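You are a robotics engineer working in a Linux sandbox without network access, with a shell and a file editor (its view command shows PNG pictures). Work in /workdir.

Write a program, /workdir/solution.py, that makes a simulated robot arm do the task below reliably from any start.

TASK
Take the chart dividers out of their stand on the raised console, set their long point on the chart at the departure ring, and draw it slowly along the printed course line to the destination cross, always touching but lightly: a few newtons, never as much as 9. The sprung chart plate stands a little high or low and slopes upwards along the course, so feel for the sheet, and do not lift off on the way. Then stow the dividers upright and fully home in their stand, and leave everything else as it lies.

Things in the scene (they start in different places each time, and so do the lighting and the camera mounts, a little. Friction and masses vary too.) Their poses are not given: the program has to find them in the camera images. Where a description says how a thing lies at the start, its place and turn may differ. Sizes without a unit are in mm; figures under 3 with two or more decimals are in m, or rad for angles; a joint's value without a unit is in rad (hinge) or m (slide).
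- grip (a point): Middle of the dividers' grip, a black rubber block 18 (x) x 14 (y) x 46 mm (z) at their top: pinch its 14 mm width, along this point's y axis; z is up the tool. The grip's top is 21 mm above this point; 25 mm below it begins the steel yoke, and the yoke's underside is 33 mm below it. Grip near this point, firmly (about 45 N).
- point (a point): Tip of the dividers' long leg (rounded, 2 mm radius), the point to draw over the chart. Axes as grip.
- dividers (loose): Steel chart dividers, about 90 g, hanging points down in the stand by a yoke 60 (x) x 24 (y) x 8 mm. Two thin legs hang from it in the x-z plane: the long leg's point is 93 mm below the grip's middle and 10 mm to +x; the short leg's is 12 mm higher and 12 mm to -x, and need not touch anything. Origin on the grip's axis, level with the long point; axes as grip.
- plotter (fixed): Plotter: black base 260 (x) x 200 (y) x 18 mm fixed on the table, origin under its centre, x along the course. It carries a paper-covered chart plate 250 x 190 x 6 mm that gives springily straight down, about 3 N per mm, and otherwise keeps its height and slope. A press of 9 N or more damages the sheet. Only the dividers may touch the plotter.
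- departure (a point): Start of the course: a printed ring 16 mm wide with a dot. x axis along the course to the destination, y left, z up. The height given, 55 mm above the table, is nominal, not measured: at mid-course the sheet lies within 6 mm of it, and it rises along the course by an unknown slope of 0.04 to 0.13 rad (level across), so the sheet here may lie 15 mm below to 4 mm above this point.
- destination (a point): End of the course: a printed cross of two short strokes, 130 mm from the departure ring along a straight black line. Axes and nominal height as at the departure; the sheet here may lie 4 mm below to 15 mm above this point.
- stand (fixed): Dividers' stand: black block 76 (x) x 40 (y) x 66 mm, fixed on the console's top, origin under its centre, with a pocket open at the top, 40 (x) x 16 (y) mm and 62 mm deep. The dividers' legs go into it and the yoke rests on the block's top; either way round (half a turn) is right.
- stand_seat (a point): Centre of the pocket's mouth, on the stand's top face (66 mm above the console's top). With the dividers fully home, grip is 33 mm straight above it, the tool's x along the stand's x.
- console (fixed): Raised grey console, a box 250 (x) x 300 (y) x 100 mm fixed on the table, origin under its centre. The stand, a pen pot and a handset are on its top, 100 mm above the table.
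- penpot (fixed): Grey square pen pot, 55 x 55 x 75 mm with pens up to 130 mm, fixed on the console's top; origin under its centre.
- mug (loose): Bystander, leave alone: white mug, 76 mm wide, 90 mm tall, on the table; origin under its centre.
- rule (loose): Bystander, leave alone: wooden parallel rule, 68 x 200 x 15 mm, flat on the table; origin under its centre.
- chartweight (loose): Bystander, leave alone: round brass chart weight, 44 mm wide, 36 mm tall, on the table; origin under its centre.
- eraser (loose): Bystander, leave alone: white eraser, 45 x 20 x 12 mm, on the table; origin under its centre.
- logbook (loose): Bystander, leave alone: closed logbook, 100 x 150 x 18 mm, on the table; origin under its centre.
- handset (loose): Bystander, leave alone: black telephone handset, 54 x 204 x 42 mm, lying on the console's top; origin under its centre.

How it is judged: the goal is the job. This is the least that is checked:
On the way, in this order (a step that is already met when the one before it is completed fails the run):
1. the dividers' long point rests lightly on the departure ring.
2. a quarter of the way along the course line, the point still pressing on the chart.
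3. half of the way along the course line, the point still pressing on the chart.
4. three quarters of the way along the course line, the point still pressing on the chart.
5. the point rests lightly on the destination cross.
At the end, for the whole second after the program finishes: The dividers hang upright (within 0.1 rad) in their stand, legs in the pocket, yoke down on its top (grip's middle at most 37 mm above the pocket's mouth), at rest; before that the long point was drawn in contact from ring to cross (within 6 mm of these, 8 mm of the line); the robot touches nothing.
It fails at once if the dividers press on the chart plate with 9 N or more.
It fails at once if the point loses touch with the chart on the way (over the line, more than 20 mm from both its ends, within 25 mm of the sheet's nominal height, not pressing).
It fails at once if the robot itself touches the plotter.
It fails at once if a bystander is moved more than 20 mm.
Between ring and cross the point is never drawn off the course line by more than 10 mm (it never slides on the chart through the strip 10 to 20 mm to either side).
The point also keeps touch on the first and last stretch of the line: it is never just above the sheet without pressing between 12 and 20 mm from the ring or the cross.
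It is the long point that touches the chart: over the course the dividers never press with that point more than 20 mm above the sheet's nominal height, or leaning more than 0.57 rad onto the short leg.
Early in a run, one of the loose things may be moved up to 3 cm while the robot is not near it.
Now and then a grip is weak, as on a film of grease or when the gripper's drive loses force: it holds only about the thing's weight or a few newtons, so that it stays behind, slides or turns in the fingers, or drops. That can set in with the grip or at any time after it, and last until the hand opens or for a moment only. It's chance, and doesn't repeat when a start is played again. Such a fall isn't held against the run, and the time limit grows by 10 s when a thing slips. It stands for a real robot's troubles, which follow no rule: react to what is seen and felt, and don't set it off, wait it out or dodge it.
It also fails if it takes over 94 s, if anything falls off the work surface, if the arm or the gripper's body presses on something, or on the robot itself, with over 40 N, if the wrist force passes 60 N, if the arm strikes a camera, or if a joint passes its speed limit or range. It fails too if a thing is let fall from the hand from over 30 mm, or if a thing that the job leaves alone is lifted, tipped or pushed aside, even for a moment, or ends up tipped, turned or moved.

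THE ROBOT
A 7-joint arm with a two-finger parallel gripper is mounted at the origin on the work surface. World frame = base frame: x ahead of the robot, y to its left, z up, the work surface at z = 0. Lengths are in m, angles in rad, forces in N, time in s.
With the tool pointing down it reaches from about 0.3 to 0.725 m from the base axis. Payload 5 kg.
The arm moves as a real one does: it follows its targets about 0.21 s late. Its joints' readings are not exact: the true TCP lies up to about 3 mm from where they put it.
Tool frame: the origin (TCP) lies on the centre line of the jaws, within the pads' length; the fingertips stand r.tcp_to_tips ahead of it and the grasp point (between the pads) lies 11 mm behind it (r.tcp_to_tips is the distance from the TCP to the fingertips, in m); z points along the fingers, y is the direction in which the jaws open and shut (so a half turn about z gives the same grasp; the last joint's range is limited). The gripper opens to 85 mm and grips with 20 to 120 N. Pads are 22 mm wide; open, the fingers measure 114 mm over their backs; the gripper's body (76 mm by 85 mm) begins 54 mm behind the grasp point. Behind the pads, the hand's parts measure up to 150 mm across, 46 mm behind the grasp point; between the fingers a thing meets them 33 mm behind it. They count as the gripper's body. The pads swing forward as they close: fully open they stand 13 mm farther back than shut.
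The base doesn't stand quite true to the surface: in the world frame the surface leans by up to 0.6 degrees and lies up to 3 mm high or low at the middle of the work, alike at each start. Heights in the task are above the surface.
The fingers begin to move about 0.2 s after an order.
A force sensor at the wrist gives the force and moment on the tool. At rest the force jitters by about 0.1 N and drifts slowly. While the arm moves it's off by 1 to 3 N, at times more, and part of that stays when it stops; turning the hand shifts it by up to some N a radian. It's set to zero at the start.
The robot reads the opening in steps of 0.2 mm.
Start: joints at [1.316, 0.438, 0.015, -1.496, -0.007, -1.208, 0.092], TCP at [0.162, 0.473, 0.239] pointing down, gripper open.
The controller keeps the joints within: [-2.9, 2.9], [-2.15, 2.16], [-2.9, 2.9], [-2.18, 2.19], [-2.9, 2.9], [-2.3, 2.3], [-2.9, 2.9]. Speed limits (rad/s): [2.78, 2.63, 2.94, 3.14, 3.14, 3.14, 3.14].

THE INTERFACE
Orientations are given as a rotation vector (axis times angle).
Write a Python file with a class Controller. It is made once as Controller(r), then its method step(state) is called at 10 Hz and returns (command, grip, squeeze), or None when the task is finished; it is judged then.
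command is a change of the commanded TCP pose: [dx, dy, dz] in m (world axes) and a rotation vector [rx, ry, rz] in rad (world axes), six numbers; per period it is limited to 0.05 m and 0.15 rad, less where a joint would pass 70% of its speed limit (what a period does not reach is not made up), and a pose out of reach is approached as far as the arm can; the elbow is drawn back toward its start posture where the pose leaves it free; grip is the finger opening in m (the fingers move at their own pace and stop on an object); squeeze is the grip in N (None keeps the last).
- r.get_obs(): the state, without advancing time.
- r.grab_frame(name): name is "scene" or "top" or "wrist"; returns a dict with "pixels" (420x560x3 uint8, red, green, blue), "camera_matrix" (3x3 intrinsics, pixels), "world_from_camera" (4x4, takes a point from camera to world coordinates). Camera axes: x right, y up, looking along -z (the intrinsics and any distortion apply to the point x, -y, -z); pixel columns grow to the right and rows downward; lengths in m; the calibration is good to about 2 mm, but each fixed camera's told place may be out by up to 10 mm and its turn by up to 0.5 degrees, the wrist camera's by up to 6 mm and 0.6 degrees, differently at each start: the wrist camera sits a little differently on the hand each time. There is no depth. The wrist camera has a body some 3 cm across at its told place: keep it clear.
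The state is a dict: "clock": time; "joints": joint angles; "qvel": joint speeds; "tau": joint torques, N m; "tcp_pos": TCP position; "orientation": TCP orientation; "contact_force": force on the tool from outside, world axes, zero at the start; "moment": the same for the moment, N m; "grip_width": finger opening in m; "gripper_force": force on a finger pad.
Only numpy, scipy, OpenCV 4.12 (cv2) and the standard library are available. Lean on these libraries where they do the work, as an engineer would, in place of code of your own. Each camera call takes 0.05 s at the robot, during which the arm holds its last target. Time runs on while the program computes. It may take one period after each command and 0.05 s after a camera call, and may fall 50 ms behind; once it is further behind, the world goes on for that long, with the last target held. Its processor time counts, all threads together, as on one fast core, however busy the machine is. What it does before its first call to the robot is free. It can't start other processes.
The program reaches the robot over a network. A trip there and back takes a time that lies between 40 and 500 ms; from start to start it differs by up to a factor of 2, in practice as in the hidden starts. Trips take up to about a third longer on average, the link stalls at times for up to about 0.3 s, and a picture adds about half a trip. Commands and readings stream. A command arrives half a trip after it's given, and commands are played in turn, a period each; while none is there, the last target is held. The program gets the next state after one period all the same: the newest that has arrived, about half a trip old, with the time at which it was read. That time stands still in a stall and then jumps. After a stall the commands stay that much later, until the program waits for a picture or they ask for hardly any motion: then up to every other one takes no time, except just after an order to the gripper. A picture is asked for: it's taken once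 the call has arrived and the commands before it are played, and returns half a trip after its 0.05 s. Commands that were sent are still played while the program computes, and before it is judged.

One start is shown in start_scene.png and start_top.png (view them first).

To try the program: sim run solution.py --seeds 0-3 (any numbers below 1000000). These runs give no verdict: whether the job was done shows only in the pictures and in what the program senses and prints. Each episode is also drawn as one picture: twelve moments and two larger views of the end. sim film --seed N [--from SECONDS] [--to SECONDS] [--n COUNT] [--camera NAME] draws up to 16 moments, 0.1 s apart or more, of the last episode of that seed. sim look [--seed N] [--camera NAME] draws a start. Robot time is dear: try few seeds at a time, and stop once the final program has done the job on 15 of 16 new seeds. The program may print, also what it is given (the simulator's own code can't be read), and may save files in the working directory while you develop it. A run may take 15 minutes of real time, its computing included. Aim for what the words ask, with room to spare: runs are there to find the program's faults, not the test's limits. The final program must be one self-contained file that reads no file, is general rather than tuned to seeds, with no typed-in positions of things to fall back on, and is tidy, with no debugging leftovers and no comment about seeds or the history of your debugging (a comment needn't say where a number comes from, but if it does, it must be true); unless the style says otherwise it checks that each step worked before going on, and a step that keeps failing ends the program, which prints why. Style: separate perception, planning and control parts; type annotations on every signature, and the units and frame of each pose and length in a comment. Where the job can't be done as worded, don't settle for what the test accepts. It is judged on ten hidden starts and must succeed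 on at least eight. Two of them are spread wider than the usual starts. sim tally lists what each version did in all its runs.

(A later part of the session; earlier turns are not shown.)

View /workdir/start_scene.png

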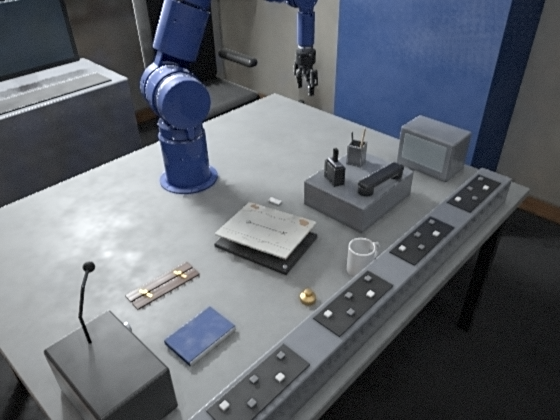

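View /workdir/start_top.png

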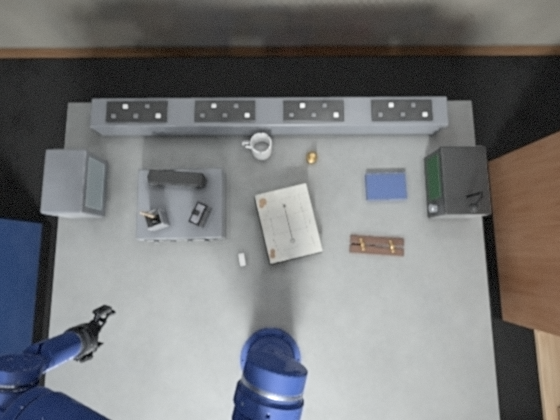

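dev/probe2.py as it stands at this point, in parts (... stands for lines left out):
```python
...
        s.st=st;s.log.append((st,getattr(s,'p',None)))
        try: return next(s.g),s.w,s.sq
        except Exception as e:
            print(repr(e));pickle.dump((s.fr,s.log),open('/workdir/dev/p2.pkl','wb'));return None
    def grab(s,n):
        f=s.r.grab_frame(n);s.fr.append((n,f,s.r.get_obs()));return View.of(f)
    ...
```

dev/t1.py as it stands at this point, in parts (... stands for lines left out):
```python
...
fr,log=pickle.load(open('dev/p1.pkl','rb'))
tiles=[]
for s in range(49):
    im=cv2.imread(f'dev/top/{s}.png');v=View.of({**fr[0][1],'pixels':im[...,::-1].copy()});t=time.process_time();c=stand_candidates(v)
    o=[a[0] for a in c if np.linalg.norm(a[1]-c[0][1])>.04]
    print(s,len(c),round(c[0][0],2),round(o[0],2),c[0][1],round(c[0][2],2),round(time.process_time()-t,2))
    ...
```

```bash
cd /workdir; cat > solution.py <<'E'
"""Take the chart dividers, draw their long point along the printed course, and stow them.

Units are m, rad, N and s; picture coordinates are pixels. A pose is a 4x4 matrix that takes
points from the thing's own frame to the world frame, unless a comment names another frame.
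  world   robot base: x ahead, y left, z up
  tool    origin at the TCP, z along the fingers, y across the jaws
  camera  x right, y down, z along the line of sight
  seat    centre of the pocket's mouth, x along the pocket, z up
  grip    middle of the dividers' grip, z up the dividers, x along the yoke towards the
          wrist camera; `side` (+1 or -1) tells at which end of x the long leg is
"""
from __future__ import annotations

from collections import deque
from dataclasses import dataclass, replace
from typing import Any, Callable, Generator, Iterable, Optional, Sequence

import cv2
import numpy as np
from scipy.optimize import least_squares
from scipy.spatial.transform import Rotation

Array = np.ndarray
Steps = Generator[Array, None, Any]  # yields one six-number command per period

# Dimensions of the things (m).
SEAT_HEIGHT = 0.166          # above the table
STAND_SIZE = (0.076, 0.040, 0.066)
YOKE_SIZE = (0.060, 0.024, 0.008)
GRIP_SIZE = (0.018, 0.014, 0.046)
GRIP_ABOVE_SEAT = 0.033      # with the dividers home
GRIP_TOP, YOKE_TOP = 0.021, -0.025   # z, grip frame
LONG_POINT = np.array([0.010, 0.0, -0.093])    # grip frame, side +1
SHORT_POINT = np.array([-0.012, 0.0, -0.081])  # grip frame, side +1
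PLATE_SIZE = (0.250, 0.190)
SHEET_HEIGHT = 0.055         # nominal, above the table
COURSE_LENGTH = 0.130
SLOPE_RANGE = (0.04, 0.13)   # rad

# The robot (m, s).
PERIOD = 0.1
GRASP_BEHIND_TCP = 0.011
SHOULDER_HEIGHT = 0.331
WRIST_TO_TCP = 0.351
EASY_REACH = 0.742           # shoulder to wrist, with the elbow still well bent
FULL_REACH = 0.754           # shoulder to wrist, for short moves at the stand

# How the job is done (m, N, m/s).
OPEN_WIDE, OPEN_NARROW = 0.085, 0.038
SQUEEZE, SQUEEZE_AFTER_SLIP = 45.0, 70.0
CARRY_HEIGHT = 0.345         # z of the grip's middle: the points clear the pens
LIFT_CLEAR = 0.068           # lift that takes the long point out of the pocket
PRESS = 3.5
SHEET_STIFFNESS = 3500.0     # N/m
DRAW_SPEED = 0.009
TRIES = 3


class Failure(Exception):
    """A step did not work, and trying again did not help."""


class Slipped(Exception):
    """The dividers sit so badly in the fingers that they must be gripped afresh."""


# ---------------------------------------------------------------------------- geometry

def pose(position: Sequence[float] = (0, 0, 0), rotvec: Sequence[float] = (0, 0, 0)) -> Array:
    """Pose from a position (m) and a rotation vector (rad), both in the parent frame."""
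    matrix = np.eye(4)
    matrix[:3, :3] = cv2.Rodrigues(np.array(rotvec, float))[0]
    matrix[:3, 3] = position
    return matrix


def level(position: Sequence[float], yaw: float) -> Array:
    """Pose with z up at `position` (m), turned by `yaw` (rad) about z."""
    return pose(position, (0, 0, yaw))


def raised(frame: Array, height: float) -> Array:
    """The world pose `frame`, moved up by `height` (m)."""
    return pose((0, 0, height)) @ frame


def apply(frame: Array, points: Any) -> Array:
    """Points (m) given in `frame`, expressed in its parent frame."""
    return np.asarray(points) @ frame[:3, :3].T + frame[:3, 3]


def bearing(vector: Array) -> float:
    """Direction (rad) of a vector about the z axis."""
    return float(np.arctan2(vector[1], vector[0]))


def wrap(angle: float) -> float:
    """The angle (rad) brought into [-pi, pi)."""
    return (angle + np.pi) % (2 * np.pi) - np.pi


def nearest_half_turn(yaw: float, wanted: float) -> float:
    """Of `yaw` and its half turns, the one nearest to `wanted` (rad)."""
    return wanted + wrap(2 * (yaw - wanted)) / 2


def rectangle(size: Sequence[float], z: float) -> Array:
    """Corners (m), anticlockwise, of a centred level rectangle at height `z`."""
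    return np.array([(sx * size[0] / 2, sy * size[1] / 2, z)
                     for sx, sy in ((1, 1), (-1, 1), (-1, -1), (1, -1))])


def long_point(side: int) -> Array:
    """The long point (m, grip frame)."""
    return LONG_POINT * (side, 1, 1)


FLIP = pose(rotvec=(np.pi, 0, 0))  # turns a z-up frame into a tool frame that points down


# -------------------------------------------------------------------------- perception

@dataclass(frozen=True)
class View:
    """A picture with its camera."""
    shade: Array       # log of the brightness, so that contrasts do not depend on the light
    intrinsics: Array  # 3x3, pixels
    camera: Array      # world pose of the camera frame

    @staticmethod
    def from_frame(frame: dict[str, Any]) -> View:
        grey = cv2.cvtColor(np.asarray(frame["pixels"]), cv2.COLOR_RGB2GRAY).astype(np.float32)
        return View(np.log(grey + 20), np.array(frame["camera_matrix"]),
                    np.array(frame["world_from_camera"]) @ FLIP)

    @property
    def eye(self) -> Array:
        """Centre of projection (m, world)."""
        return self.camera[:3, 3]

    def corrected(self, correction: Array) -> View:
        """The view with its camera at `correction` (a pose in the told camera frame)."""
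        return replace(self, camera=self.camera @ correction)

    def project(self, points: Any) -> Array:
        """Pixels of world points (m)."""
        rays = (np.asarray(points) - self.eye) @ self.camera[:3, :3] @ self.intrinsics.T
        return rays[..., :2] / rays[..., 2:]

    def sample(self, pixels: Array) -> Array:
        """Shade at an array of pixels, shape (..., 2)."""
        grid = pixels.astype(np.float32).reshape(len(pixels), -1, 2)
        return cv2.remap(self.shade, grid, None, cv2.INTER_LINEAR,
                         borderMode=cv2.BORDER_REPLICATE).reshape(pixels.shape[:-1])

    def plan(self, plane: Array, half_size: Any, cell: float) -> Array:
        """The x-y plane of the world pose `plane`, to scale: +-`half_size`, `cell` a pixel (m)."""
        nx, ny = (int(round(half / cell)) for half in half_size)
        grid = np.array([[cell, 0, -nx * cell], [0, cell, -ny * cell], [0, 0, 0], [0, 0, 1]])
        homography = self.intrinsics @ np.linalg.inv(self.camera)[:3] @ plane @ grid
        return cv2.warpPerspective(self.shade, homography, (2 * nx + 1, 2 * ny + 1),
                                   flags=cv2.INTER_LINEAR | cv2.WARP_INVERSE_MAP,
                                   borderMode=cv2.BORDER_REPLICATE)


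@dataclass(frozen=True)
class Match:
    """Where a pattern was found."""
    score: float     # correlation, 1 is perfect
    position: Array  # m, world
    yaw: float       # rad, world


def best_match(scores: Array, plane: Array, cell: float) -> Match:
    """Peak of a score map centred on the world pose `plane`, with pixels of `cell` (m)."""
    _, score, _, (column, row) = cv2.minMaxLoc(scores)
    peak = np.array([column, row], float)
    for axis, (line, at) in enumerate(((scores[row], column), (scores[:, column], row))):
        if 0 < at < len(line) - 1:
            before, top, after = line[at - 1:at + 2]
            peak[axis] += (after - before) / max(2 * (2 * top - before - after), 1e-9)
    offset = (peak - (np.array(scores.shape[::-1]) - 1) / 2) * cell
    return Match(score, apply(plane, (*offset, 0)), bearing(plane[:3, 0]))


def correlate(picture: Array, pattern: Array) -> Array:
    return cv2.matchTemplate(picture, pattern, cv2.TM_CCOEFF_NORMED)


def stand_pattern(eye: Array, half_size: Array, cell: float) -> Array:
    """Plan of the stand with the dividers home, as seen from `eye` (m, seat frame)."""
    yoke_top, fine = YOKE_SIZE[2], 3
    solids = ((STAND_SIZE, -STAND_SIZE[2], 0.0, 0.4), (STAND_SIZE, 0.0, 0.0, 0.0),
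              (YOKE_SIZE, yoke_top, yoke_top, 1.0),
              (GRIP_SIZE, yoke_top, yoke_top + GRIP_SIZE[2], 0.0))
    centre = np.round(half_size / cell).astype(int)
    canvas = np.ones((2 * centre[::-1] + 1) * fine, np.float32)
    for size, bottom, top, brightness in solids:
        corners = np.vstack([rectangle(size, bottom), rectangle(size, top)])
        flat = eye[:2] + (corners[:, :2] - eye[:2]) * eye[2] / (eye[2] - corners[:, 2:])
        outline = np.round((flat / cell + centre + 0.5) * fine - 0.5).astype(np.int32)
        cv2.fillConvexPoly(canvas, cv2.convexHull(outline), brightness)
    small = cv2.resize(canvas, tuple(2 * centre + 1), interpolation=cv2.INTER_AREA)
    return cv2.GaussianBlur(small, (0, 0), 0.7)


def match_stand(view: View, near: Array, reach: float, cell: float,
                yaws: Iterable[float]) -> Match:
    """Best place for the filled stand's seat within `reach` (m) of `near` (m, world)."""
    margin = 0.014
    half_size = np.array(STAND_SIZE[:2]) / 2 + margin - 0.001
    inner = (slice(round(margin / cell), -round(margin / cell)),) * 2
    matches = []
    for yaw in yaws:
        plane = level(near, yaw)
        picture = view.plan(plane, half_size + reach, cell)
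        pattern = stand_pattern(apply(np.linalg.inv(plane), view.eye), half_size, cell)
        # The top face is also scored alone: by its outline any dark block would pass.
        scores = (correlate(picture, pattern) + correlate(picture[inner], pattern[inner])) / 2
        matches.append(best_match(scores, plane, cell))
    return max(matches, key=lambda match: match.score)


def survey_stand(view: View) -> list[Match]:
    """Likely places of the stand in an overhead view, best first."""
    cell = 0.005
    picture = view.plan(pose((0, 0, SEAT_HEIGHT)), (0.8, 0.8), cell)
    darkness = (cv2.GaussianBlur(picture, (0, 0), 0.035 / cell)
                - cv2.GaussianBlur(picture, (0, 0), 0.014 / cell))
    y, x = (np.indices(picture.shape) - len(picture) // 2) * cell
    in_reach = (x > 0) & (np.hypot(x, y) > 0.28) & (np.hypot(x, y) < 0.78)
    spots = in_reach & (darkness > 0.04) & (darkness == cv2.dilate(darkness, np.ones((7, 7))))
    darkest = np.argsort(-darkness[spots])[:50]
    yaws = np.linspace(-np.pi / 2, np.pi / 2, 20, endpoint=False)
    found = [match_stand(view, np.array([sx, sy, SEAT_HEIGHT]), 0.033, 0.003, yaws)
             for sx, sy in zip(x[spots][darkest], y[spots][darkest])]
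    distinct: list[Match] = []
    for match in sorted(found, key=lambda match: -match.score):
        if all(np.linalg.norm(match.position - other.position) > 0.03 for other in distinct):
            distinct.append(match)
    return distinct


def survey_chart(view: View) -> Match:
    """Centre and long axis (either way round) of the bright sheet in an overhead view."""
    cell, border = 0.006, 3
    pattern = np.pad(np.ones([round(size / cell) // 2 * 2 + 1 for size in PLATE_SIZE[::-1]],
                             np.float32), border)
    matches = []
    for yaw in np.linspace(-np.pi / 2, np.pi / 2, 40, endpoint=False):
        plane = level((0, 0, SHEET_HEIGHT), yaw)
        picture = view.plan(plane, (0.92, 0.92), cell)
        scores = correlate(picture, pattern)
        rows, columns = np.indices(scores.shape)
        radius = np.hypot(rows - (len(scores) - 1) / 2, columns - (scores.shape[1] - 1) / 2) * cell
        scores[(radius < 0.28) | (radius > 0.76)] = -1
        matches.append(best_match(scores, plane, cell))
    return max(matches, key=lambda match: match.score)


@dataclass(frozen=True)
class Edges:
    """Points of a thing's outline and where a picture shows them."""
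    points: Array   # m, the thing's frame
    pixels: Array
    normals: Array  # unit vectors across the edge, in the picture

    def misfit(self, view: View, frame: Array) -> Array:
        """Distances (pixels) across the edges if the thing is at the world pose `frame`."""
        return ((view.project(apply(frame, self.points)) - self.pixels) * self.normals).sum(1)


def trace_rectangle(view: View, frame: Array, corners: Array, bright_inside: bool,
                    reach: int) -> Edges:
    """Look within `reach` pixels for the sides of `corners` (m, in the world pose `frame`)."""
    points, tangents = [], []
    for start, end in zip(corners, np.roll(corners, -1, axis=0)):
        length = np.linalg.norm(end - start)
        for distance in np.arange(0.003, length - 0.0025, 0.003):
            tangents.append((end - start) / length)
            points.append(start + distance * tangents[-1])
    points, tangents = np.array(points), np.array(tangents)
    pixels = view.project(apply(frame, points))
    along = view.project(apply(frame, points + 0.001 * tangents)) - pixels
    along /= np.linalg.norm(along, axis=1, keepdims=True)
    to_bright = along[:, ::-1] * (1, -1) * (1 if bright_inside else -1)
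    offsets = np.arange(-reach - 1, reach + 1.25, 0.5)
    patch = (pixels[:, None, None] + to_bright[:, None, None] * offsets[:, None, None]
             + along[:, None, None] * np.arange(-2, 3)[:, None])
    profile = np.exp(view.sample(patch)).mean(axis=2)
    rise = profile[:, 2:] - profile[:, :-2]
    row, at = np.arange(len(points)), rise[:, 1:-1].argmax(axis=1) + 1
    before, top, after = rise[row, at - 1], rise[row, at], rise[row, at + 1]
    shift = offsets[at + 1] + 0.25 * (after - before) / np.maximum(2 * top - before - after, 1e-6)
    seen = (top > 0.05 * profile[row, at + 1]) & (top >= np.maximum(before, after))
    return Edges(points[seen], (pixels + to_bright * shift[:, None])[seen], to_bright[seen])


@dataclass(frozen=True)
class StandFit:
    seat: Array        # world pose
    grip: Array        # world pose of the dividers at home
    correction: Array  # true wrist camera, as a pose in the told camera frame
    misfit: float      # median, pixels


def fit_stand(sightings: list[tuple[View, Match]]) -> StandFit:
    """Fit stand, dividers and the wrist camera's mounting to views from several turns."""
    def frames(x: Array) -> tuple[Array, Array]:
        seat = level(x[:3], x[3])
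        return seat, seat @ level((x[4], x[5], 0), x[6])

    def trace(view: View, seat: Array, yoke: Array, reach: int) -> tuple[Edges, Edges]:
        return (trace_rectangle(view, seat, rectangle(STAND_SIZE, 0), False, reach),
                trace_rectangle(view, yoke, rectangle(YOKE_SIZE, YOKE_SIZE[2]), True, reach))

    def residuals(x: Array) -> Array:
        things, correction = frames(x), pose(x[7:10], x[10:])
        return np.concatenate(
            [edges.misfit(view.corrected(correction), thing)
             for (view, _), pair in zip(sightings, traced) for edges, thing in zip(pair, things)]
            + [1.5 * (x - start) / spread])

    # Unknowns: seat x, y, z, yaw; yoke x, y, yaw on the seat; camera shift and turn.
    last = sightings[-1][1]
    start = np.r_[last.position[:2], SEAT_HEIGHT, last.yaw, np.zeros(9)]
    spread = np.r_[1, 1, 0.003, 1, 0.004, 0.004, 0.1, [0.003] * 3, [0.005] * 3]
    traced = [trace(view, *[level(match.position, match.yaw)] * 2, 7) for view, match in sightings]
    x = start
    for reach in (3, 2, 0):
        fit = least_squares(residuals, x, loss="soft_l1", f_scale=0.7, max_nfev=12,
                            x_scale=np.minimum(spread, 0.01))
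        x = fit.x
        if reach:
            traced = [trace(view.corrected(pose(x[7:10], x[10:])), *frames(x), reach)
                      for view, _ in sightings]
    seat, yoke = frames(x)
    enough = all(len(edges.points) >= 15 for pair in traced for edges in pair)
    return StandFit(seat, raised(yoke, GRIP_ABOVE_SEAT), pose(x[7:10], x[10:]),
                    float(np.median(np.abs(fit.fun))) if enough else np.inf)


def fit_in_hand(view: View, expected: Array) -> Array:
    """How the dividers have slid and turned between the pads.

    `view` has its camera in the tool frame; `expected` and the result are poses of the grip
    frame in the tool frame. Edges that run across the jaws are matched along the picture's rows.
    """
    half_grip, half_yoke = GRIP_SIZE[0] / 2, YOKE_SIZE[0] / 2
    # x, z (m, grip frame), and the weights of a step to brighter and to darker going down.
    features = ((half_grip, YOKE_TOP, 0.0, 1.0), (-half_grip, GRIP_TOP, 1.0, 0.0),
                (half_yoke, YOKE_TOP, 0.3, 0.3), (half_yoke, YOKE_TOP - YOKE_SIZE[2], 0.5, 0.5))
    column = int(round(view.project(expected[:3, 3])[0]))
    profile = np.exp(view.shade[:, column - 10:column + 11]).mean(axis=1)
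    step = np.gradient(np.log(profile))
    brighter, darker = (np.tanh(np.maximum(sign * step, 0) / 0.12) for sign in (1, -1))
    dx, dz, turn = np.meshgrid(np.arange(-4, 4.1) * 0.001, np.arange(-32, 9.1, 0.5) * 0.001,
                               np.arange(-0.4, 0.401, 0.008), sparse=True)
    score = -(dx / 0.006) ** 2 - np.abs(dz) / 0.06 - np.abs(turn) / 0.8
    in_grip = replace(view, camera=np.linalg.inv(expected) @ view.camera)
    for x, z, to_brighter, to_darker in features:
        moved = np.broadcast_arrays(dx + x * np.cos(turn) + z * np.sin(turn), 0.0,
                                    dz - x * np.sin(turn) + z * np.cos(turn))
        rows = in_grip.project(np.stack(moved, axis=-1))[..., 1]
        score = score + np.interp(rows, np.arange(len(step)),
                                  to_brighter * brighter + to_darker * darker)
    bx, bz, bturn = (np.broadcast_to(axis, score.shape).flat[score.argmax()]
                     for axis in (dx, dz, turn))
    return expected @ pose((bx, 0, bz), (0, bturn, 0))


def match_legs(view: View, empty: View, grip: Array, side: int) -> float:
    """How well the legs, with the long one at `side`, explain a side view of them.

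    `empty` is the same view without the dividers; `grip` is their world pose.
    """
    fine, reach = 6, 11
    root = YOKE_TOP - YOKE_SIZE[2]
    legs = [np.array([(np.sign(x) * 0.001, 0, root), (np.sign(x) * 0.008, 0, root),
                      (x * 0.75 + np.sign(x) * 0.0045, 0, root * 0.4 + z * 0.6),
                      (x + np.sign(x) * 0.0013, 0, z), (x - np.sign(x) * 0.0013, 0, z)])
            for x, _, z in (LONG_POINT * (side, 1, 1), SHORT_POINT * (side, 1, 1))]
    window = view.project(apply(grip, [(x, 0, z) for x in (-0.022, 0.022)
                                       for z in (root - 0.02, LONG_POINT[2] - 0.012)]))
    low, high = np.floor(window.min(axis=0)).astype(int), np.ceil(window.max(axis=0)).astype(int)
    if (low < reach).any() or (high + reach > view.shade.shape[::-1]).any():
        return 0.0
    picture = cv2.resize((empty.shade - view.shade)[low[1] - reach:high[1] + reach,
                                                    low[0] - reach:high[0] + reach],
                         None, fx=fine, fy=fine, interpolation=cv2.INTER_CUBIC)
    pattern = np.zeros((high - low)[::-1] * fine, np.float32)
    for leg in legs:
        outline = (view.project(apply(grip, leg)) - low + 0.5) * fine - 0.5
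        cv2.fillConvexPoly(pattern, cv2.convexHull(np.round(outline).astype(np.int32)), 1.0)
    return float(correlate(picture, cv2.GaussianBlur(pattern, (0, 0), 0.7 * fine)).max())


def match_mark(view: View, plane: Array, ring: bool, reach: float) -> Match:
    """The printed ring or cross within `reach` (m) of the world pose `plane`, x along the line."""
    cell, half = 0.0005, 0.011
    x, y = np.meshgrid(*[np.linspace(-half, half, 2 * round(half / cell) + 1)] * 2)
    radius = np.hypot(x, y)
    if ring:
        from_ink = np.minimum(np.abs(radius - 0.007), radius)
    else:
        from_ink = np.maximum(np.abs(np.abs(x) - np.abs(y)) / np.sqrt(2), radius - 0.008)
    pattern = (1 - np.exp(-(from_ink / 0.0012) ** 2)).astype(np.float32)
    return best_match(correlate(view.plan(plane, (half + reach,) * 2, cell), pattern), plane, cell)


@dataclass(frozen=True)
class Course:
    """The printed line: its two ends on the sheet (m, world)."""
    ring: Array
    cross: Array

    @property
    def yaw(self) -> float:
        return bearing(self.cross - self.ring)

    @property
    def length(self) -> float:
        """Level distance between the ends (m)."""
        return float(np.linalg.norm((self.cross - self.ring)[:2]))

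    @property
    def heading(self) -> Array:
        """Level unit vector along the course (world)."""
        return np.array([np.cos(self.yaw), np.sin(self.yaw), 0.0])

    @property
    def slope(self) -> float:
        return float(self.cross[2] - self.ring[2]) / self.length


def nominal_course(centre: Array, yaw: float) -> Course:
    """A course of middling slope about `centre` (m, world), running towards `yaw` (rad)."""
    half = COURSE_LENGTH / 2 * np.array([np.cos(yaw), np.sin(yaw), np.mean(SLOPE_RANGE)])
    return Course(centre - half, centre + half)


def match_course(view: View, guess: Course, reach: float) -> tuple[float, Course]:
    """Score and places of ring and cross, each at its guessed height and within `reach` (m)."""
    ring = match_mark(view, level(guess.ring, guess.yaw), True, reach)
    cross = match_mark(view, level(guess.cross, guess.yaw), False, reach)
    return min(ring.score, cross.score), Course(ring.position, cross.position)


def fit_course(sightings: list[tuple[View, Course]]) -> tuple[Course, float]:
    """The course in space from its sightings, and the worst misfit (pixels)."""
    def residuals(x: Array) -> Array:
        course = Course(x[:3], x[3:])
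        return np.concatenate(
            [(view.project([course.ring, course.cross])
              - view.project([seen.ring, seen.cross])).ravel() / 0.5 for view, seen in sightings]
            + [[(np.linalg.norm(course.cross - course.ring) - COURSE_LENGTH) / 0.0005,
                (course.slope - np.mean(SLOPE_RANGE)) / 0.03,
                ((x[2] + x[5]) / 2 - SHEET_HEIGHT) / 0.006]])

    first = sightings[0][1]
    fit = least_squares(residuals, np.r_[first.ring, first.cross], x_scale=0.001)
    return Course(fit.x[:3], fit.x[3:]), 0.5 * float(np.abs(fit.fun).max())


# ---------------------------------------------------------------------------- planning

def wrist_offset(tool: Array) -> Array:
    """From the shoulder to the wrist (m, world) for the world pose `tool`."""
    return apply(tool, (0, 0, -WRIST_TO_TCP)) - (0, 0, SHOULDER_HEIGHT)


def within_reach(tool: Array) -> Array:
    """The world pose `tool`, drawn towards the base as far as is needed to reach it easily."""
    wrist = wrist_offset(tool)
    radius = np.linalg.norm(wrist[:2])
    excess = max(0.0, radius - np.sqrt(EASY_REACH ** 2 - wrist[2] ** 2))
    return pose((*(-wrist[:2] * excess / radius), 0)) @ tool


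def least_lean(tool_at: Callable[[float], Array], reach: float) -> float:
    """Smallest lean (rad) that brings the wrist of the world pose `tool_at(lean)` in `reach` (m)."""
    leans = sorted(np.linspace(-0.2, 0.2, 21), key=abs)
    return min(leans, key=lambda lean: max(reach, np.linalg.norm(wrist_offset(tool_at(lean)))))


def view_stand_poses(stand: Match, present_yaw: float) -> list[Array]:
    """World tool poses over the stand; the quarter turn between them shows the camera's offset."""
    across = min((stand.yaw + 1.5, stand.yaw - 1.5), key=lambda yaw: abs(wrap(yaw - present_yaw)))
    if abs(wrap(across - bearing(stand.position))) > 2.6:
        across = 2 * stand.yaw - across
    return [within_reach(level(stand.position + (0, 0, height), yaw) @ FLIP)
            for yaw, height in ((across, 0.135), (stand.yaw, 0.15), (stand.yaw, 0.085))]


def grasp_pose(grip: Array, height: float) -> Array:
    """World tool pose that pinches the dividers (world pose `grip`) `height` (m) above its middle."""
    def tool_at(lean: float) -> Array:
        return raised(grip, height) @ pose(rotvec=(0, lean, 0)) @ FLIP @ pose((0, 0, GRASP_BEHIND_TCP))

    return tool_at(least_lean(lambda lean: raised(tool_at(lean), LIFT_CLEAR), FULL_REACH))


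def show_legs_pose(chart: Match, eye: Array, along: float) -> Array:
    """World grip pose that shows the legs side-on to a camera at `eye` (m, world), over paper.

    Their backdrop lies beside the course line, `along` (m) from the chart's centre to the robot.
    """
    axes = level(chart.position, chart.yaw)[:3]
    backdrop = (chart.position - along * axes[:, 0] * np.sign(axes[:, 0] @ chart.position)
                + 0.045 * axes[:, 1] * np.sign(axes[:, 1] @ (eye - chart.position)))
    ray = eye - backdrop
    legs = backdrop + ray * 0.06 / ray[2]
    yaw = nearest_half_turn(bearing(ray) + np.pi / 2, bearing(legs))
    return level(legs + (0, 0, 0.078), yaw)


def drawing_yaw(course_yaw: float, place: Array, present_yaw: float) -> float:
    """Yaw (rad, world) of the yoke for drawing near `place` (m, world).

    It lies across the course, so that the drag bears on the pads' faces and cannot turn the
    dividers between them.
    """
    yaw = nearest_half_turn(course_yaw + np.pi / 2, present_yaw)
    return yaw if abs(wrap(yaw - bearing(place))) < 2.3 else nearest_half_turn(yaw, bearing(place))


def drawing_stance(course: Course, yaw: float, side: int, held: Array) -> Array:
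    """Tool pose for drawing, in world axes about the long point; `held` is grip in tool.

    The point stands straight below the grip, unless the far end needs a lean along the course.
    """
    upright = pose(rotvec=(0, side * np.arctan2(LONG_POINT[0], -LONG_POINT[2]), 0))

    def stance(lean: float) -> Array:
        return (level((0, 0, 0), yaw) @ pose(rotvec=(lean, 0, 0)) @ upright
                @ pose(-long_point(side)) @ np.linalg.inv(held))

    far_end = max(course.ring, course.cross, key=np.linalg.norm)
    return stance(least_lean(lambda lean: pose(far_end) @ stance(lean), EASY_REACH - 0.01))


def trajectory(start: Array, goal: Array, speed: float) -> list[Array]:
    """World tool poses, one a period, from `start` to `goal` at up to `speed` (m/s).

    The hand turns the way that keeps the last joint from its stop.
    """
    def split(tool: Array) -> tuple[float, Rotation]:
        yaw = bearing(tool[:3, 3]) + wrap(bearing(tool[:3, 0]) - bearing(tool[:3, 3]))
        return yaw, Rotation.from_euler("z", -yaw) * Rotation.from_matrix(tool[:3, :3])

    (yaw0, tilt0), (yaw1, tilt1) = split(start), split(goal)
    tilt, shift = (tilt1 * tilt0.inv()).as_rotvec(), goal[:3, 3] - start[:3, 3]
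    distance = np.linalg.norm(shift)
    duration = max(1.5 * distance / speed, np.sqrt(6 * distance / 0.7),
                   1.5 * abs(yaw1 - yaw0) / 1.3, 1.5 * np.linalg.norm(tilt) / 0.4, 0.3)
    time = np.linspace(0, 1, int(np.ceil(duration / PERIOD)) + 1)[1:]
    return [level(start[:3, 3] + s * shift, yaw0 + s * (yaw1 - yaw0))
            @ pose(rotvec=(Rotation.from_rotvec(s * tilt) * tilt0).as_rotvec())
            for s in time * time * (3 - 2 * time)]


def drawing_progress(length: float) -> Array:
    """Distance (m) along the course at each period, with a soft start and stop."""
    ramp = np.linspace(0, 1, 7)[1:-1]
    cruise = np.ones(round(length / (DRAW_SPEED * PERIOD)) - len(ramp))
    travel = np.cumsum(np.r_[ramp, cruise, ramp[::-1]])
    return length * travel / travel[-1]


# ----------------------------------------------------------------------------- control

class Arm:
    """Keeps the commanded pose and the latest readings, and makes the basic moves."""

    def __init__(self) -> None:
        self.state: dict[str, Any] = {}
        self.target = np.eye(4)  # commanded tool pose, world
        self.opening = OPEN_WIDE
        self.squeeze = SQUEEZE
        self.carrying = False
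        self.fresh = False       # whether this period brought new readings
        self.lifts: deque[float] = deque(maxlen=6)  # recent upward forces on the tool (N)

    def update(self, state: dict[str, Any]) -> None:
        first = not self.state
        self.fresh = first or state["clock"] > self.state["clock"]
        self.state = state
        if first:
            self.target = self.tool
        if self.fresh:
            self.lifts.append(float(state["contact_force"][2]))

    @property
    def tool(self) -> Array:
        """Measured tool pose, world."""
        return pose(self.state["tcp_pos"], self.state["orientation"])

    @property
    def holding(self) -> bool:
        """Whether the fingers stand on something as wide as the dividers' grip."""
        return abs(self.state["grip_width"] - GRIP_SIZE[1]) < 0.004

    def command(self, tool: Array) -> Array:
        """The command that takes the target to the world pose `tool`."""
        if self.carrying and self.state["grip_width"] < GRIP_SIZE[1] / 2:
            raise Slipped("the dividers have left the fingers")
        turn = Rotation.from_matrix(tool[:3, :3] @ self.target[:3, :3].T).as_rotvec()
        shift = tool[:3, 3] - self.target[:3, 3]
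        self.target = tool
        return np.r_[shift, turn]

    def wait(self, seconds: float) -> Steps:
        for _ in range(round(seconds / PERIOD)):
            yield self.command(self.target)

    def sweep(self, goal: Array, speed: float = 0.35) -> Steps:
        """Send the arm to the world pose `goal` at up to `speed` (m/s), without waiting for it."""
        for tool in trajectory(self.target, goal, speed):
            yield self.command(tool)

    def move(self, goal: Array, speed: float = 0.35) -> Steps:
        """Go to the world pose `goal` at up to `speed` (m/s) and make sure of being there."""
        for _ in range(2):
            yield from self.sweep(goal, speed)
            for _ in range(20):
                yield self.command(goal)
                error = np.linalg.inv(goal) @ self.tool
                if (np.linalg.norm(error[:3, 3]) < 0.0025 and np.abs(self.state["qvel"]).max() < 0.03
                        and Rotation.from_matrix(error[:3, :3]).magnitude() < 0.012):
                    return
            self.target = self.tool
        raise Failure(f"the arm cannot reach {np.round(goal[:3, 3], 3)}")

    def tare(self) -> Steps:
        """Stand still; returns the upward force (N) that is read with nothing touched."""
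        yield from self.wait(0.8)
        return float(np.mean(self.lifts))

    def set_fingers(self, opening: float) -> Steps:
        """Order an opening (m) and wait until the fingers have moved and stopped."""
        self.opening = opening
        self.carrying = False
        widths = [self.state["grip_width"]]
        for _ in range(20):
            yield self.command(self.target)
            if self.fresh:
                widths.append(self.state["grip_width"])
            if len(widths) > 3 and np.ptp(widths[-3:]) < 0.0005 < abs(widths[-1] - widths[0]):
                return

    def lower(self, height: float, speed: float, zero: float, limit: float) -> Steps:
        """Lower the TCP to z = `height` (m, world) at `speed` (m/s).

        Returns True, with the push taken off, once the force is `limit` over `zero` (N).
        """
        while self.lifts[-1] - zero < limit:
            left = self.target[2, 3] - height
            if left < 1e-6:
                return False
            yield self.command(raised(self.target, -min(left, speed * PERIOD * self.fresh)))
        yield self.command(raised(self.target, max(0.0, self.tool[2, 3] - self.target[2, 3] - 0.0005)))
        return True


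class SheetFollower:
    """Holds the press by estimating where the sheet is, from measured height and force.

    The joints stick whenever they reverse; a plain force loop would wind up meanwhile, and jump.
    Heights are the TCP's z (m, world) and places are distances along the course (m).
    """

    def __init__(self, place: float, height: float, press: float, slope: float) -> None:
        self.place = place
        self.touch = height + press / SHEET_STIFFNESS  # height of first touch at `place`
        self.slope = float(np.clip(slope, *SLOPE_RANGE))
        self.trim = 0.0

    def observe(self, place: float, height: float, press: float) -> None:
        travel = place - self.place
        self.place = place
        self.touch += self.slope * travel
        surprise = height + press / SHEET_STIFFNESS - self.touch
        self.touch += 0.4 * surprise
        if travel > 0.0003:
            self.slope = float(np.clip(self.slope + 15 * np.clip(surprise, -0.0003, 0.0003),
                                       SLOPE_RANGE[0] - 0.015, SLOPE_RANGE[1] + 0.015))
            self.trim = float(np.clip(self.trim + 0.05 * (press - PRESS) / SHEET_STIFFNESS,
                                      -0.0006, 0.001))

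    def height_at(self, place: float) -> float:
        return self.touch + self.slope * (place - self.place) - PRESS / SHEET_STIFFNESS + self.trim


class Job:
    """The steps of the task, in order, each with its check."""

    def __init__(self, robot: Any, arm: Arm) -> None:
        self.robot, self.arm = robot, arm
        self.correction = np.eye(4)  # true wrist camera in the told camera frame
        self.mount = np.eye(4)       # true wrist camera in the tool frame
        self.held = np.eye(4)        # grip frame in the tool frame
        self.held_seen = np.eye(4)   # the same as fit_in_hand reports it, with that fit's bias
        self.held_first = np.eye(4)  # the same when the fingers closed
        self.stand: StandFit

    def run(self) -> Steps:
        top, empty = self.look("top"), self.look("scene")
        chart = survey_chart(top)
        if chart.score < 0.6:
            raise Failure("the chart is not in the top camera's picture")
        yield from self.arm.sweep(raised(self.arm.target, 0.06))
        yield from self.find_stand(survey_stand(top)[:TRIES])
        for _ in range(TRIES):
            try:
                yield from self.pick()
                yield from self.plot(chart, empty)
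                break
            except Slipped as slip:
                print(f"starting over: {slip}")
                yield from self.stow()
            except Failure:
                if self.arm.carrying:
                    yield from self.stow()
                raise
        else:
            raise Failure("the dividers keep slipping")
        yield from self.stow()

    # Seeing

    def look(self, camera: str) -> View:
        return View.from_frame(self.robot.grab_frame(camera))

    def look_held(self) -> View:
        """Take a corrected wrist view, and follow any slip of the dividers that it shows."""
        view = self.look("wrist").corrected(self.correction)
        seen = fit_in_hand(replace(view, camera=self.mount), self.held_seen)
        change = np.linalg.inv(self.held_seen) @ seen
        if np.linalg.norm(apply(change, LONG_POINT) - LONG_POINT) > 0.002:
            print(f"the dividers have slipped by {np.round(1000 * change[:3, 3], 1)} mm "
                  f"and {np.arcsin(change[0, 2]):.2f} rad")
            self.held, self.held_seen = self.held @ change, seen
            self.arm.squeeze = SQUEEZE_AFTER_SLIP
        return view

    def require_hold(self, slide: float, turn: float) -> None:
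        """Give up a grip that has let the dividers sink by `slide` (m) or turn by `turn` (rad)."""
        change = np.linalg.inv(self.held_first) @ self.held
        if -change[2, 3] > slide or abs(change[0, 2]) > turn:
            raise Slipped("the dividers have moved in the fingers")

    def see_stand(self, near: Array, yaw: float) -> Optional[tuple[View, Match]]:
        """A told wrist view and the filled stand in it, near `near` (m) and `yaw` (rad, world)."""
        view = self.look("wrist")
        match = match_stand(view.corrected(self.correction), near, 0.035, 0.001,
                            yaw + np.linspace(-0.25, 0.25, 11))
        return (view, match) if match.score > 0.55 else None

    def find_stand(self, candidates: list[Match]) -> Steps:
        """Measure stand, dividers and wrist camera from close by."""
        for guess in candidates + candidates[:1]:
            guess = replace(guess, yaw=nearest_half_turn(guess.yaw, bearing(guess.position)))
            sightings = []
            for tool in view_stand_poses(guess, bearing(self.arm.target[:3, 0])):
                yield from self.arm.move(tool)
                sighting = self.see_stand(guess.position, guess.yaw)
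                if sighting is None:
                    break
                sightings.append(sighting)
            else:
                self.stand = fit_stand(sightings)
                if self.stand.misfit < 0.8:
                    self.correction = self.stand.correction
                    yield from self.arm.wait(0.1)
                    self.mount = (np.linalg.inv(self.arm.tool) @ sightings[-1][0].camera
                                  @ self.correction)
                    return
            yield from self.arm.sweep(within_reach(raised(self.arm.target,
                                                          0.31 - self.arm.target[2, 3])))
        raise Failure("the dividers are not to be seen in their stand")

    def find_long_leg(self, chart: Match, empty: View) -> Steps:
        """Show the legs to the scene camera; returns the long leg's side."""
        lead = 0.0
        for along in (0.04, 0.07, 0.01):
            grip = show_legs_pose(chart, empty.eye, along)
            yield from self.arm.move(within_reach(self.tool_for(grip)))
            view, grip = self.look("scene"), self.arm.tool @ self.held
            plus, minus = (match_legs(view, empty, grip, side) for side in (1, -1))
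            if max(plus, minus) > 0.6:
                lead += plus - minus
            if abs(lead) > 0.04:
                return int(np.sign(lead))
        raise Failure("the long leg cannot be told from the short one")

    def find_course(self, chart: Match, side: int) -> Steps:
        """Measure the course from two places; returns it and the yaw (rad) to draw with."""
        yaw = drawing_yaw(chart.yaw, chart.position, bearing(self.arm.target[:3, 0]))
        for back in (0.045, 0.06):
            # Standing back keeps the yoke from hiding the marks.
            middle = level(chart.position + (0, 0, 0.14), yaw) @ pose((-back, 0, 0))
            yield from self.arm.move(within_reach(self.tool_for(middle)))
            view = self.look_held()
            score, seen = max((match_course(view, nominal_course(chart.position, way), 0.035)
                               for way in (chart.yaw, chart.yaw + np.pi)), key=lambda pair: pair[0])
            if score < 0.6:
                continue
            sightings = [(view, seen)]
            course, _ = fit_course(sightings)
            yaw = nearest_half_turn(course.yaw + np.pi / 2, yaw)
            over_ring = level(course.ring + (0, 0, 0.135), yaw) @ pose((-back / 2, 0, 0))
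            yield from self.arm.move(within_reach(self.tool_for(over_ring)))
            view = self.look_held()
            score, seen = match_course(view, course, 0.008)
            course, misfit = fit_course(sightings + [(view, seen)])
            if score > 0.6 and misfit < 3:
                return course, nearest_half_turn(course.yaw + np.pi / 2, yaw)
        raise Failure("the ring and the cross are not to be seen on the chart")

    # Handling

    def tool_for(self, grip: Array) -> Array:
        """World tool pose that puts the held dividers at the world pose `grip`."""
        return grip @ np.linalg.inv(self.held)

    def carry_to(self, grip: Array) -> Steps:
        """Rise, and cross to above the world pose `grip`, clear of everything on the way."""
        here = self.arm.target @ self.held
        for place in (here, grip):
            high = within_reach(self.tool_for(raised(place, CARRY_HEIGHT - place[2, 3])))
            yield from self.arm.sweep(high)
        self.look_held()

    def pick(self) -> Steps:
        """Grip the dividers and draw them out of the pocket."""
        arm = self.arm
        for height in (0.0, 0.003, 0.0):
            grasp = grasp_pose(self.stand.grip, height)
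            arm.opening, arm.squeeze = OPEN_NARROW, SQUEEZE
            yield from arm.sweep(raised(grasp, 0.04))
            yield from arm.move(grasp, 0.07)
            yield from arm.set_fingers(0.0)
            if arm.holding and arm.state["gripper_force"] > SQUEEZE / 2:
                break
            yield from arm.set_fingers(OPEN_NARROW)
        else:
            raise Failure("the fingers do not close firmly on the dividers' grip")
        arm.carrying = True
        # The pads centre the grip and square it; its place along them and its lean remain.
        held = np.linalg.inv(arm.tool) @ self.stand.grip
        self.held = self.held_first = pose(held[:3, 3] * (1, 0, 1),
                                           (0, -np.arcsin(held[0, 2]), 0)) @ FLIP
        self.held_seen = fit_in_hand(replace(self.look("wrist"), camera=self.mount), self.held)
        for lift in (0.02, LIFT_CLEAR):
            yield from arm.move(raised(grasp, lift), 0.08)
            self.look_held()
            self.require_hold(0.002, 0.04)

    def plot(self, chart: Match, empty: View) -> Steps:
        """Carry the dividers to the chart and draw the course."""
        yield from self.carry_to(show_legs_pose(chart, empty.eye, 0.04))
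        self.require_hold(0.012, 0.15)
        side = yield from self.find_long_leg(chart, empty)
        course, yaw = yield from self.find_course(chart, side)
        self.require_hold(0.012, 0.15)
        try:
            zero, lag = yield from self.touch_down(course, drawing_stance(course, yaw, side, self.held))
            yield from self.draw(course, side, zero, lag)
        except Failure:
            yield from self.arm.sweep(raised(self.arm.target, 0.04), 0.08)
            raise
        yield from self.arm.sweep(raised(self.arm.target, 0.04), 0.08)

    def touch_down(self, course: Course, stance: Array) -> Steps:
        """Set the point on the ring and let it rest there.

        It glides in along the course, so that shoulder and elbow need not reverse when the
        drawing starts. Returns the force zero (N) and how far the TCP stays above its target (m).
        """
        arm = self.arm

        def on_glide(height: float) -> Array:
            return pose(course.ring + (0, 0, height) - course.heading * 0.5 * max(height, -0.003)) @ stance

        height = 0.008
        yield from arm.sweep(on_glide(0.028))
        yield from arm.move(on_glide(height), 0.03)
        zero = yield from arm.tare()
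        lag = float(np.clip(arm.tool[2, 3] - arm.target[2, 3], -0.001, 0.001))
        firm = 0
        for _ in range(150):
            press = arm.lifts[-1] - zero
            firm = firm + 1 if press > PRESS - 0.8 else 0
            if firm >= 12:
                return zero, arm.tool[2, 3] - arm.target[2, 3]
            if height < -0.02:
                break
            # The target leads the measured height by no more than the missing press, so a late
            # reading cannot cause an overshoot.
            floor = arm.tool[2, 3] - lag - (PRESS + 0.3 - press) / SHEET_STIFFNESS
            height -= float(np.clip(arm.target[2, 3] - floor, 0, 0.0003))
            yield arm.command(on_glide(height))
        raise Failure("the sheet is not felt at the ring")

    def draw(self, course: Course, side: int, zero: float, lag: float) -> Steps:
        """Draw the point to the cross and let it rest there; `zero` (N), `lag` (m): see touch_down."""
        arm = self.arm
        start = arm.target
        point = apply(start @ self.held, long_point(side))
        length = float((course.cross - point) @ course.heading)
        origin = arm.tool[:3, 3]
        sheet = SheetFollower(0.0, origin[2], arm.lifts[-1] - zero, course.slope)
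        light = 0
        for place in np.r_[drawing_progress(length), [length] * 16]:
            if arm.fresh:
                press = arm.lifts[-1] - zero
                sheet.observe(float((arm.tool[:3, 3] - origin) @ course.heading), arm.tool[2, 3], press)
                light = light + 1 if press < 0.3 else 0
                if light > 15:
                    raise Failure("the point has lost touch with the sheet")
            rise = sheet.height_at(place) - lag - start[2, 3]
            yield arm.command(pose(place * course.heading + (0, 0, rise)) @ start)

    def insert(self, home: Array) -> Steps:
        """Lower the dividers to the world pose `home`; returns whether the yoke sat down."""
        arm = self.arm
        tool = self.tool_for(home)
        seated = tool[2, 3]
        mouth = seated - LONG_POINT[2] - GRIP_ABOVE_SEAT
        yield from arm.move(raised(tool, mouth + 0.004 - seated), 0.05)
        zero = yield from arm.tare()
        # Slowly while the two points pass the mouth, and again before the yoke lands.
        for height, speed, limit in ((mouth - 0.016, 0.008, 3.0), (seated + 0.005, 0.03, 4.0),
                                     (seated - 0.008, 0.003, 1.5)):
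            if (yield from arm.lower(height, speed, zero, limit)):
                return arm.tool[2, 3] < seated + 0.012
        return True

    def stow(self) -> Steps:
        """Put the dividers home, let go, draw back and see that they are there."""
        arm = self.arm
        home = raised(self.stand.seat, GRIP_ABOVE_SEAT)
        try:
            if np.linalg.norm((arm.target @ self.held - home)[:2, 3]) > 0.03:
                yield from self.carry_to(home)
            for nudge in (0.0, 0.005, -0.005):
                yield from arm.move(raised(self.tool_for(home), LIFT_CLEAR), 0.15)
                self.look_held()
                if (yield from self.insert(home @ pose((nudge, 0, 0)))):
                    break
            else:
                raise Failure("the legs do not go into the pocket")
        except Slipped as slip:
            print(slip)
        yield from arm.set_fingers(OPEN_NARROW)
        yield from arm.sweep(raised(arm.target, 0.04), 0.1)
        arm.opening = OPEN_WIDE
        seat = Match(1.0, self.stand.seat[:3, 3], bearing(self.stand.seat[:3, 0]))
        yield from arm.move(view_stand_poses(seat, seat.yaw)[-1])
        sighting = self.see_stand(seat.position, seat.yaw)
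        if sighting is None:
            raise Failure("the dividers are not in their stand")


class Controller:
    """Plays the job's commands, one a period."""

    def __init__(self, r: Any) -> None:
        self.arm = Arm()
        self.steps = Job(r, self.arm).run()

    def step(self, state: dict[str, Any]) -> Optional[tuple[Array, float, float]]:
        self.arm.update(state)
        try:
            return next(self.steps), self.arm.opening, self.arm.squeeze
        except StopIteration:
            print("done: the course is drawn and the dividers are stowed")
        except Failure as failure:
            print(f"failed: {failure}")
        return None
E
cat > dev/t2.py <<'E'
import sys,pickle,time;sys.path.insert(0,'.')
from solution import *
np.set_printoptions(precision=4,suppress=True,linewidth=200)
fr,log=pickle.load(open('dev/p2.pkl','rb'));V=[View.from_frame(f) for n,f,s in fr];TL=[pose(s['tcp_pos'],s['orientation']) for n,f,s in fr]
if len(sys.argv)>1:
  for s in range(49):
    im=cv2.imread(f'dev/top/{s}.png');v=View.from_frame({**fr[0][1],'pixels':im[...,::-1].copy()});t=time.process_time();c=survey_stand(v);t1=time.process_time();ch=survey_chart(v)
    print(s,round(c[0].score,2),round(c[1].score,2),c[0].position,round(c[0].yaw,2),round(t1-t,2),'|',round(ch.score,2),ch.position,round(ch.yaw,2),round(time.process_time()-t1,2))
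g=survey_stand(V[0])[0]
sg=[(V[i],match_stand(V[i],g.position,.035,.001,g.yaw+np.linspace(-.25,.25,11))) for i in(2,3,4)];print([m.score for v,m in sg])
st=fit_stand(sg);print(st)
mount=np.linalg.inv(TL[4])@V[4].camera@st.correction
held=np.linalg.inv(TL[6])@st.grip;print(held);held=pose(held[:3,3]*(1,0,1),(0,-np.arcsin(held[0,2]),0))@FLIP;print(held)
for i in(6,7,9,11,13,14,16,17,18):
    t=time.process_time();c=np.linalg.inv(held)@fit_in_hand(replace(V[i],camera=mount),held);print(i,c[:3,3]*1000,c[0,2],time.process_time()-t)
for i in(8,10,12,15): print([match_legs(V[i],V[1],TL[i]@held,s) for s in(1,-1)])
ch=survey_chart(V[0]);print(ch)
S=[]
for i in(11,13):
    v=V[i].corrected(st.correction);r=[match_course(v,nominal_course(ch.position,w),.035) for w in(ch.yaw,ch.yaw+np.pi)];print(r[0][0],r[1][0]);S.append((v,r[0][1]));c,m=fit_course(S);print(c,c.slope,c.length,m)
for i in(14,16,17):print(apply(TL[i]@held,LONG_POINT))
E
python3 dev/t2.py all
```

```text
0 0.87 0.51 [0.3959 0.352  0.166 ] -0.31 0.31 | 0.84 [ 0.4891 -0.2688  0.055 ] -0.47 0.11
1 0.75 0.55 [0.5504 0.1421 0.166 ] 0.16 0.39 | 0.82 [ 0.4768 -0.2053  0.055 ] 0.47 0.11
2 0.75 0.52 [0.4811 0.3156 0.166 ] 0.16 0.34 | 0.76 [ 0.4285 -0.2375  0.055 ] -0.47 0.1
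3 0.8 0.58 [0.5345 0.2338 0.166 ] 0.0 0.29 | 0.74 [ 0.573 -0.154  0.055] 0.08 0.1
4 0.67 0.53 [0.4011 0.4124 0.166 ] 0.31 0.37 | 0.73 [ 0.5338 -0.0459  0.055 ] -0.47 0.11
5 0.76 0.53 [0.5554 0.2949 0.166 ] 0.63 0.3 | 0.75 [ 0.5096 -0.0583  0.055 ] -0.24 0.11
6 0.83 0.5 [0.5445 0.4269 0.166 ] 0.31 0.3 | 0.79 [ 0.4553 -0.2131  0.055 ] -0.16 0.1
7 0.74 0.57 [0.4637 0.1022 0.166 ] -0.16 0.35 | 0.85 [ 0.5033 -0.2206  0.055 ] -0.31 0.1
8 0.89 0.57 [0.5081 0.4048 0.166 ] -0.31 0.31 | 0.81 [ 0.5641 -0.1962  0.055 ] 0.24 0.1
9 0.7 0.58 [0.4315 0.1397 0.166 ] 0.31 0.29 | 0.81 [ 0.6097 -0.089   0.055 ] 0.31 0.1
10 0.86 0.64 [0.599  0.2121 0.166 ] 0.31 0.35 | 0.82 [ 0.6092 -0.1762  0.055 ] -0.39 0.1
11 0.8 0.54 [0.4748 0.2067 0.166 ] -0.16 0.37 | 0.7 [ 0.4779 -0.2641  0.055 ] -0.47 0.1
12 0.76 0.53 [0.4137 0.4391 0.166 ] 0.0 0.33 | 0.78 [ 0.5287 -0.0289  0.055 ] -0.31 0.1
13 0.8 0.51 [0.4531 0.2551 0.166 ] 0.16 0.28 | 0.77 [ 0.613  -0.2056  0.055 ] -0.24 0.1
14 0.83 0.59 [0.5907 0.3494 0.166 ] 0.16 0.31 | 0.82 [ 0.5161 -0.2512  0.055 ] 0.31 0.11
15 0.76 0.56 [0.4941 0.2791 0.166 ] 0.47 0.39 | 0.83 [ 0.5112 -0.1648  0.055 ] -0.47 0.12
16 0.73 0.52 [0.4886 0.407  0.166 ] 0.31 0.36 | 0.84 [ 0.582 -0.205  0.055] -0.16 0.13
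17 0.89 0.55 [0.5001 0.4209 0.166 ] 0.31 0.38 | 0.84 [ 0.5827 -0.195   0.055 ] -0.16 0.11
18 0.72 0.53 [0.4952 0.2998 0.166 ] 0.31 0.35 | 0.86 [ 0.6147 -0.1063  0.055 ] -0.47 0.11
19 0.83 0.54 [0.5329 0.3387 0.166 ] 0.16 0.36 | 0.84 [ 0.5334 -0.1832  0.055 ] -0.47 0.12
20 0.79 0.6 [0.4075 0.4056 0.166 ] -0.47 0.33 | 0.78 [ 0.5113 -0.1708  0.055 ] 0.0 0.13
21 0.9 0.64 [0.5727 0.4003 0.166 ] -0.31 0.37 | 0.85 [ 0.5746 -0.1671  0.055 ] -0.39 0.13
22 0.88 0.51 [0.5091 0.3787 0.166 ] -0.16 0.32 | 0.87 [ 0.5324 -0.2569  0.055 ] 0.16 0.13
23 0.68 0.59 [0.5415 0.2094 0.166 ] -0.16 0.35 | 0.8 [ 0.6356 -0.2154  0.055 ] -0.39 0.13
24 0.83 0.56 [0.4157 0.2195 0.166 ] -0.47 0.38 | 0.85 [ 0.5703 -0.2363  0.055 ] 0.0 0.13
25 0.78 0.52 [0.5003 0.2967 0.166 ] 0.16 0.3 | 0.75 [ 0.505  -0.0876  0.055 ] -0.16 0.13
26 0.8 0.58 [0.4799 0.1987 0.166 ] -0.16 0.37 | 0.82 [ 0.5785 -0.0587  0.055 ] 0.16 0.12
27 0.82 0.51 [0.5122 0.2616 0.166 ] 0.47 0.35 | 0.83 [ 0.5648 -0.0823  0.055 ] -0.24 0.13
28 0.89 0.55 [0.5189 0.3527 0.166 ] -0.31 0.44 | 0.82 [ 0.5301 -0.1802  0.055 ] -0.47 0.13
29 0.84 0.57 [0.5531 0.315  0.166 ] 0.31 0.3 | 0.85 [ 0.5206 -0.2632  0.055 ] -0.24 0.14
30 0.83 0.54 [0.4194 0.3189 0.166 ] 0.0 0.35 | 0.86 [ 0.5077 -0.2441  0.055 ] 0.08 0.12
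31 0.84 0.61 [0.4383 0.3753 0.166 ] -0.31 0.32 | 0.8 [ 0.5893 -0.0827  0.055 ] -0.08 0.12
32 0.81 0.63 [0.5049 0.1982 0.166 ] 0.47 0.34 | 0.84 [ 0.5171 -0.0804  0.055 ] -0.16 0.11
33 0.9 0.5 [0.5595 0.3392 0.166 ] -0.16 0.33 | 0.87 [ 0.5353 -0.2317  0.055 ] -0.31 0.13
34 0.81 0.5 [0.4862 0.2612 0.166 ] -0.16 0.36 | 0.78 [ 0.5222 -0.1912  0.055 ] 0.16 0.11
35 0.73 0.5 [0.5658 0.296  0.166 ] 0.47 0.31 | 0.78 [ 0.4669 -0.2337  0.055 ] -0.31 0.13
36 0.84 0.53 [0.5554 0.3261 0.166 ] 0.31 0.33 | 0.78 [ 0.4553 -0.1985  0.055 ] -0.08 0.13
37 0.74 0.56 [0.4356 0.0909 0.166 ] -0.47 0.41 | 0.79 [ 0.4577 -0.1902  0.055 ] 0.24 0.13
38 0.77 0.5 [0.4427 0.2671 0.166 ] 0.16 0.37 | 0.89 [ 0.5897 -0.2363  0.055 ] 0.08 0.13
39 0.81 0.58 [0.428  0.1454 0.166 ] -0.16 0.37 | 0.79 [ 0.5781 -0.1095  0.055 ] -0.16 0.13
40 0.74 0.57 [0.4511 0.1427 0.166 ] -0.31 0.38 | 0.79 [ 0.5773 -0.1703  0.055 ] -0.39 0.12
41 0.83 0.61 [0.551  0.1226 0.166 ] 0.0 0.32 | 0.87 [ 0.5397 -0.1513  0.055 ] 0.31 0.12
42 0.76 0.55 [0.3991 0.4534 0.166 ] 0.31 0.27 | 0.84 [ 0.6252 -0.0708  0.055 ] 0.16 0.12
43 0.87 0.53 [0.4989 0.4259 0.166 ] -0.16 0.36 | 0.9 [ 0.6456 -0.0726  0.055 ] -0.08 0.13
44 0.86 0.53 [0.5364 0.2788 0.166 ] 0.16 0.36 | 0.82 [ 0.5168 -0.2446  0.055 ] -0.08 0.12
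45 0.84 0.51 [0.493  0.3114 0.166 ] 0.16 0.36 | 0.84 [ 0.5115 -0.2004  0.055 ] 0.31 0.13
46 0.66 0.51 [0.4261 0.2672 0.166 ] 0.16 0.32 | 0.77 [ 0.5739 -0.2466  0.055 ] -0.31 0.13
47 0.89 0.57 [0.4627 0.4171 0.166 ] 0.16 0.37 | 0.89 [ 0.5908 -0.1209  0.055 ] -0.39 0.13
48 0.88 0.5 [0.5162 0.2327 0.166 ] -0.47 0.31 | 0.76 [ 0.4944 -0.0704  0.055 ] 0.24 0.13
[0.8602917194366455, 0.8002787828445435, 0.7871782183647156]
StandFit(seat=array([[ 0.9463,  0.3233,  0.    ,  0.3849],
       [-0.3233,  0.9463,  0.    ,  0.3526],
       [ 0.    ,  0.    ,  1.    ,  0.1647],
       [ 0.    ,  0.    ,  0.    ,  1.    ]]), grip=array([[ 0.9457,  0.3251,  0.    ,  0.3845],
       [-0.3251,  0.9457,  0.    ,  0.3529],
       [ 0.    ,  0.    ,  1.    ,  0.1977],
       [ 0.    ,  0.    ,  0.    ,  1.    ]]), correction=array([[ 0.9999, -0.0012,  0.0119, -0.0038],
       [ 0.0012,  1.    , -0.0002, -0.0029],
       [-0.0119,  0.0003,  0.9999, -0.0048],
       [ 0.    ,  0.    ,  0.    ,  1.    ]]), misfit=0.2603933639979367)
[[ 1.      0.0003  0.0016 -0.0001]
 [ 0.0003 -1.     -0.0008  0.0006]
 [ 0.0016  0.0008 -1.     -0.0092]
 [ 0.      0.      0.      1.    ]]
[[ 1.     -0.      0.0016 -0.0001]
 [ 0.     -1.     -0.      0.    ]
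 [ 0.0016  0.     -1.     -0.0092]
 [ 0.      0.      0.      1.    ]]
6 [-1. -0.  2.] 0.03998933418663452 0.017124846000001526
7 [-1. -0.  2.] 0.047981570123250286 0.01244352999999876
9 [ 0. -0.  3.] 0.047981570123250286 0.012305018999999362
11 [-2. -0.  0.] 0.023997696066354646 0.01313722100000092
13 [ 0. -0.  3.] 0.047981570123250286 0.01261100900000045
14 [ 0. -0.  3.] 0.047981570123250286 0.014177462000002805
16 [-2.  -0.   0.5] 0.015999317342071762 0.012706670000000031
17 [-2. -0.  0.] 0.023997696066354646 0.012749769999999216
18 [-1. -0.  2.] 0.047981570123250286 0.011970339000001218
[0.643393337726593, 0.6362947225570679]
[0.8999753594398499, 0.8346234560012817]
[0.8543526530265808, 0.8122528791427612]
[0.8948593735694885, 0.8154106736183167]
Match(score=0.8405371904373169, position=array([ 0.4891, -0.2687,  0.055 ]), yaw=-0.47123889803846886)
0.8533819317817688 0.3795921504497528
Course(ring=array([ 0.427 , -0.2325,  0.06  ]), cross=array([ 0.5425, -0.2917,  0.0704])) 0.08068756609761482 0.12971627633989105 0.8497544655396467
0.7012103199958801 0.37567734718322754
Course(ring=array([ 0.4272, -0.2326,  0.0605]), cross=array([ 0.5427, -0.2921,  0.0688])) 0.0639226092217629 0.1299250301768224 0.8039361456589639
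[ 0.424  -0.2328  0.0537]
[ 0.4817 -0.2623  0.0578]
[ 0.5398 -0.2922  0.0608]
```

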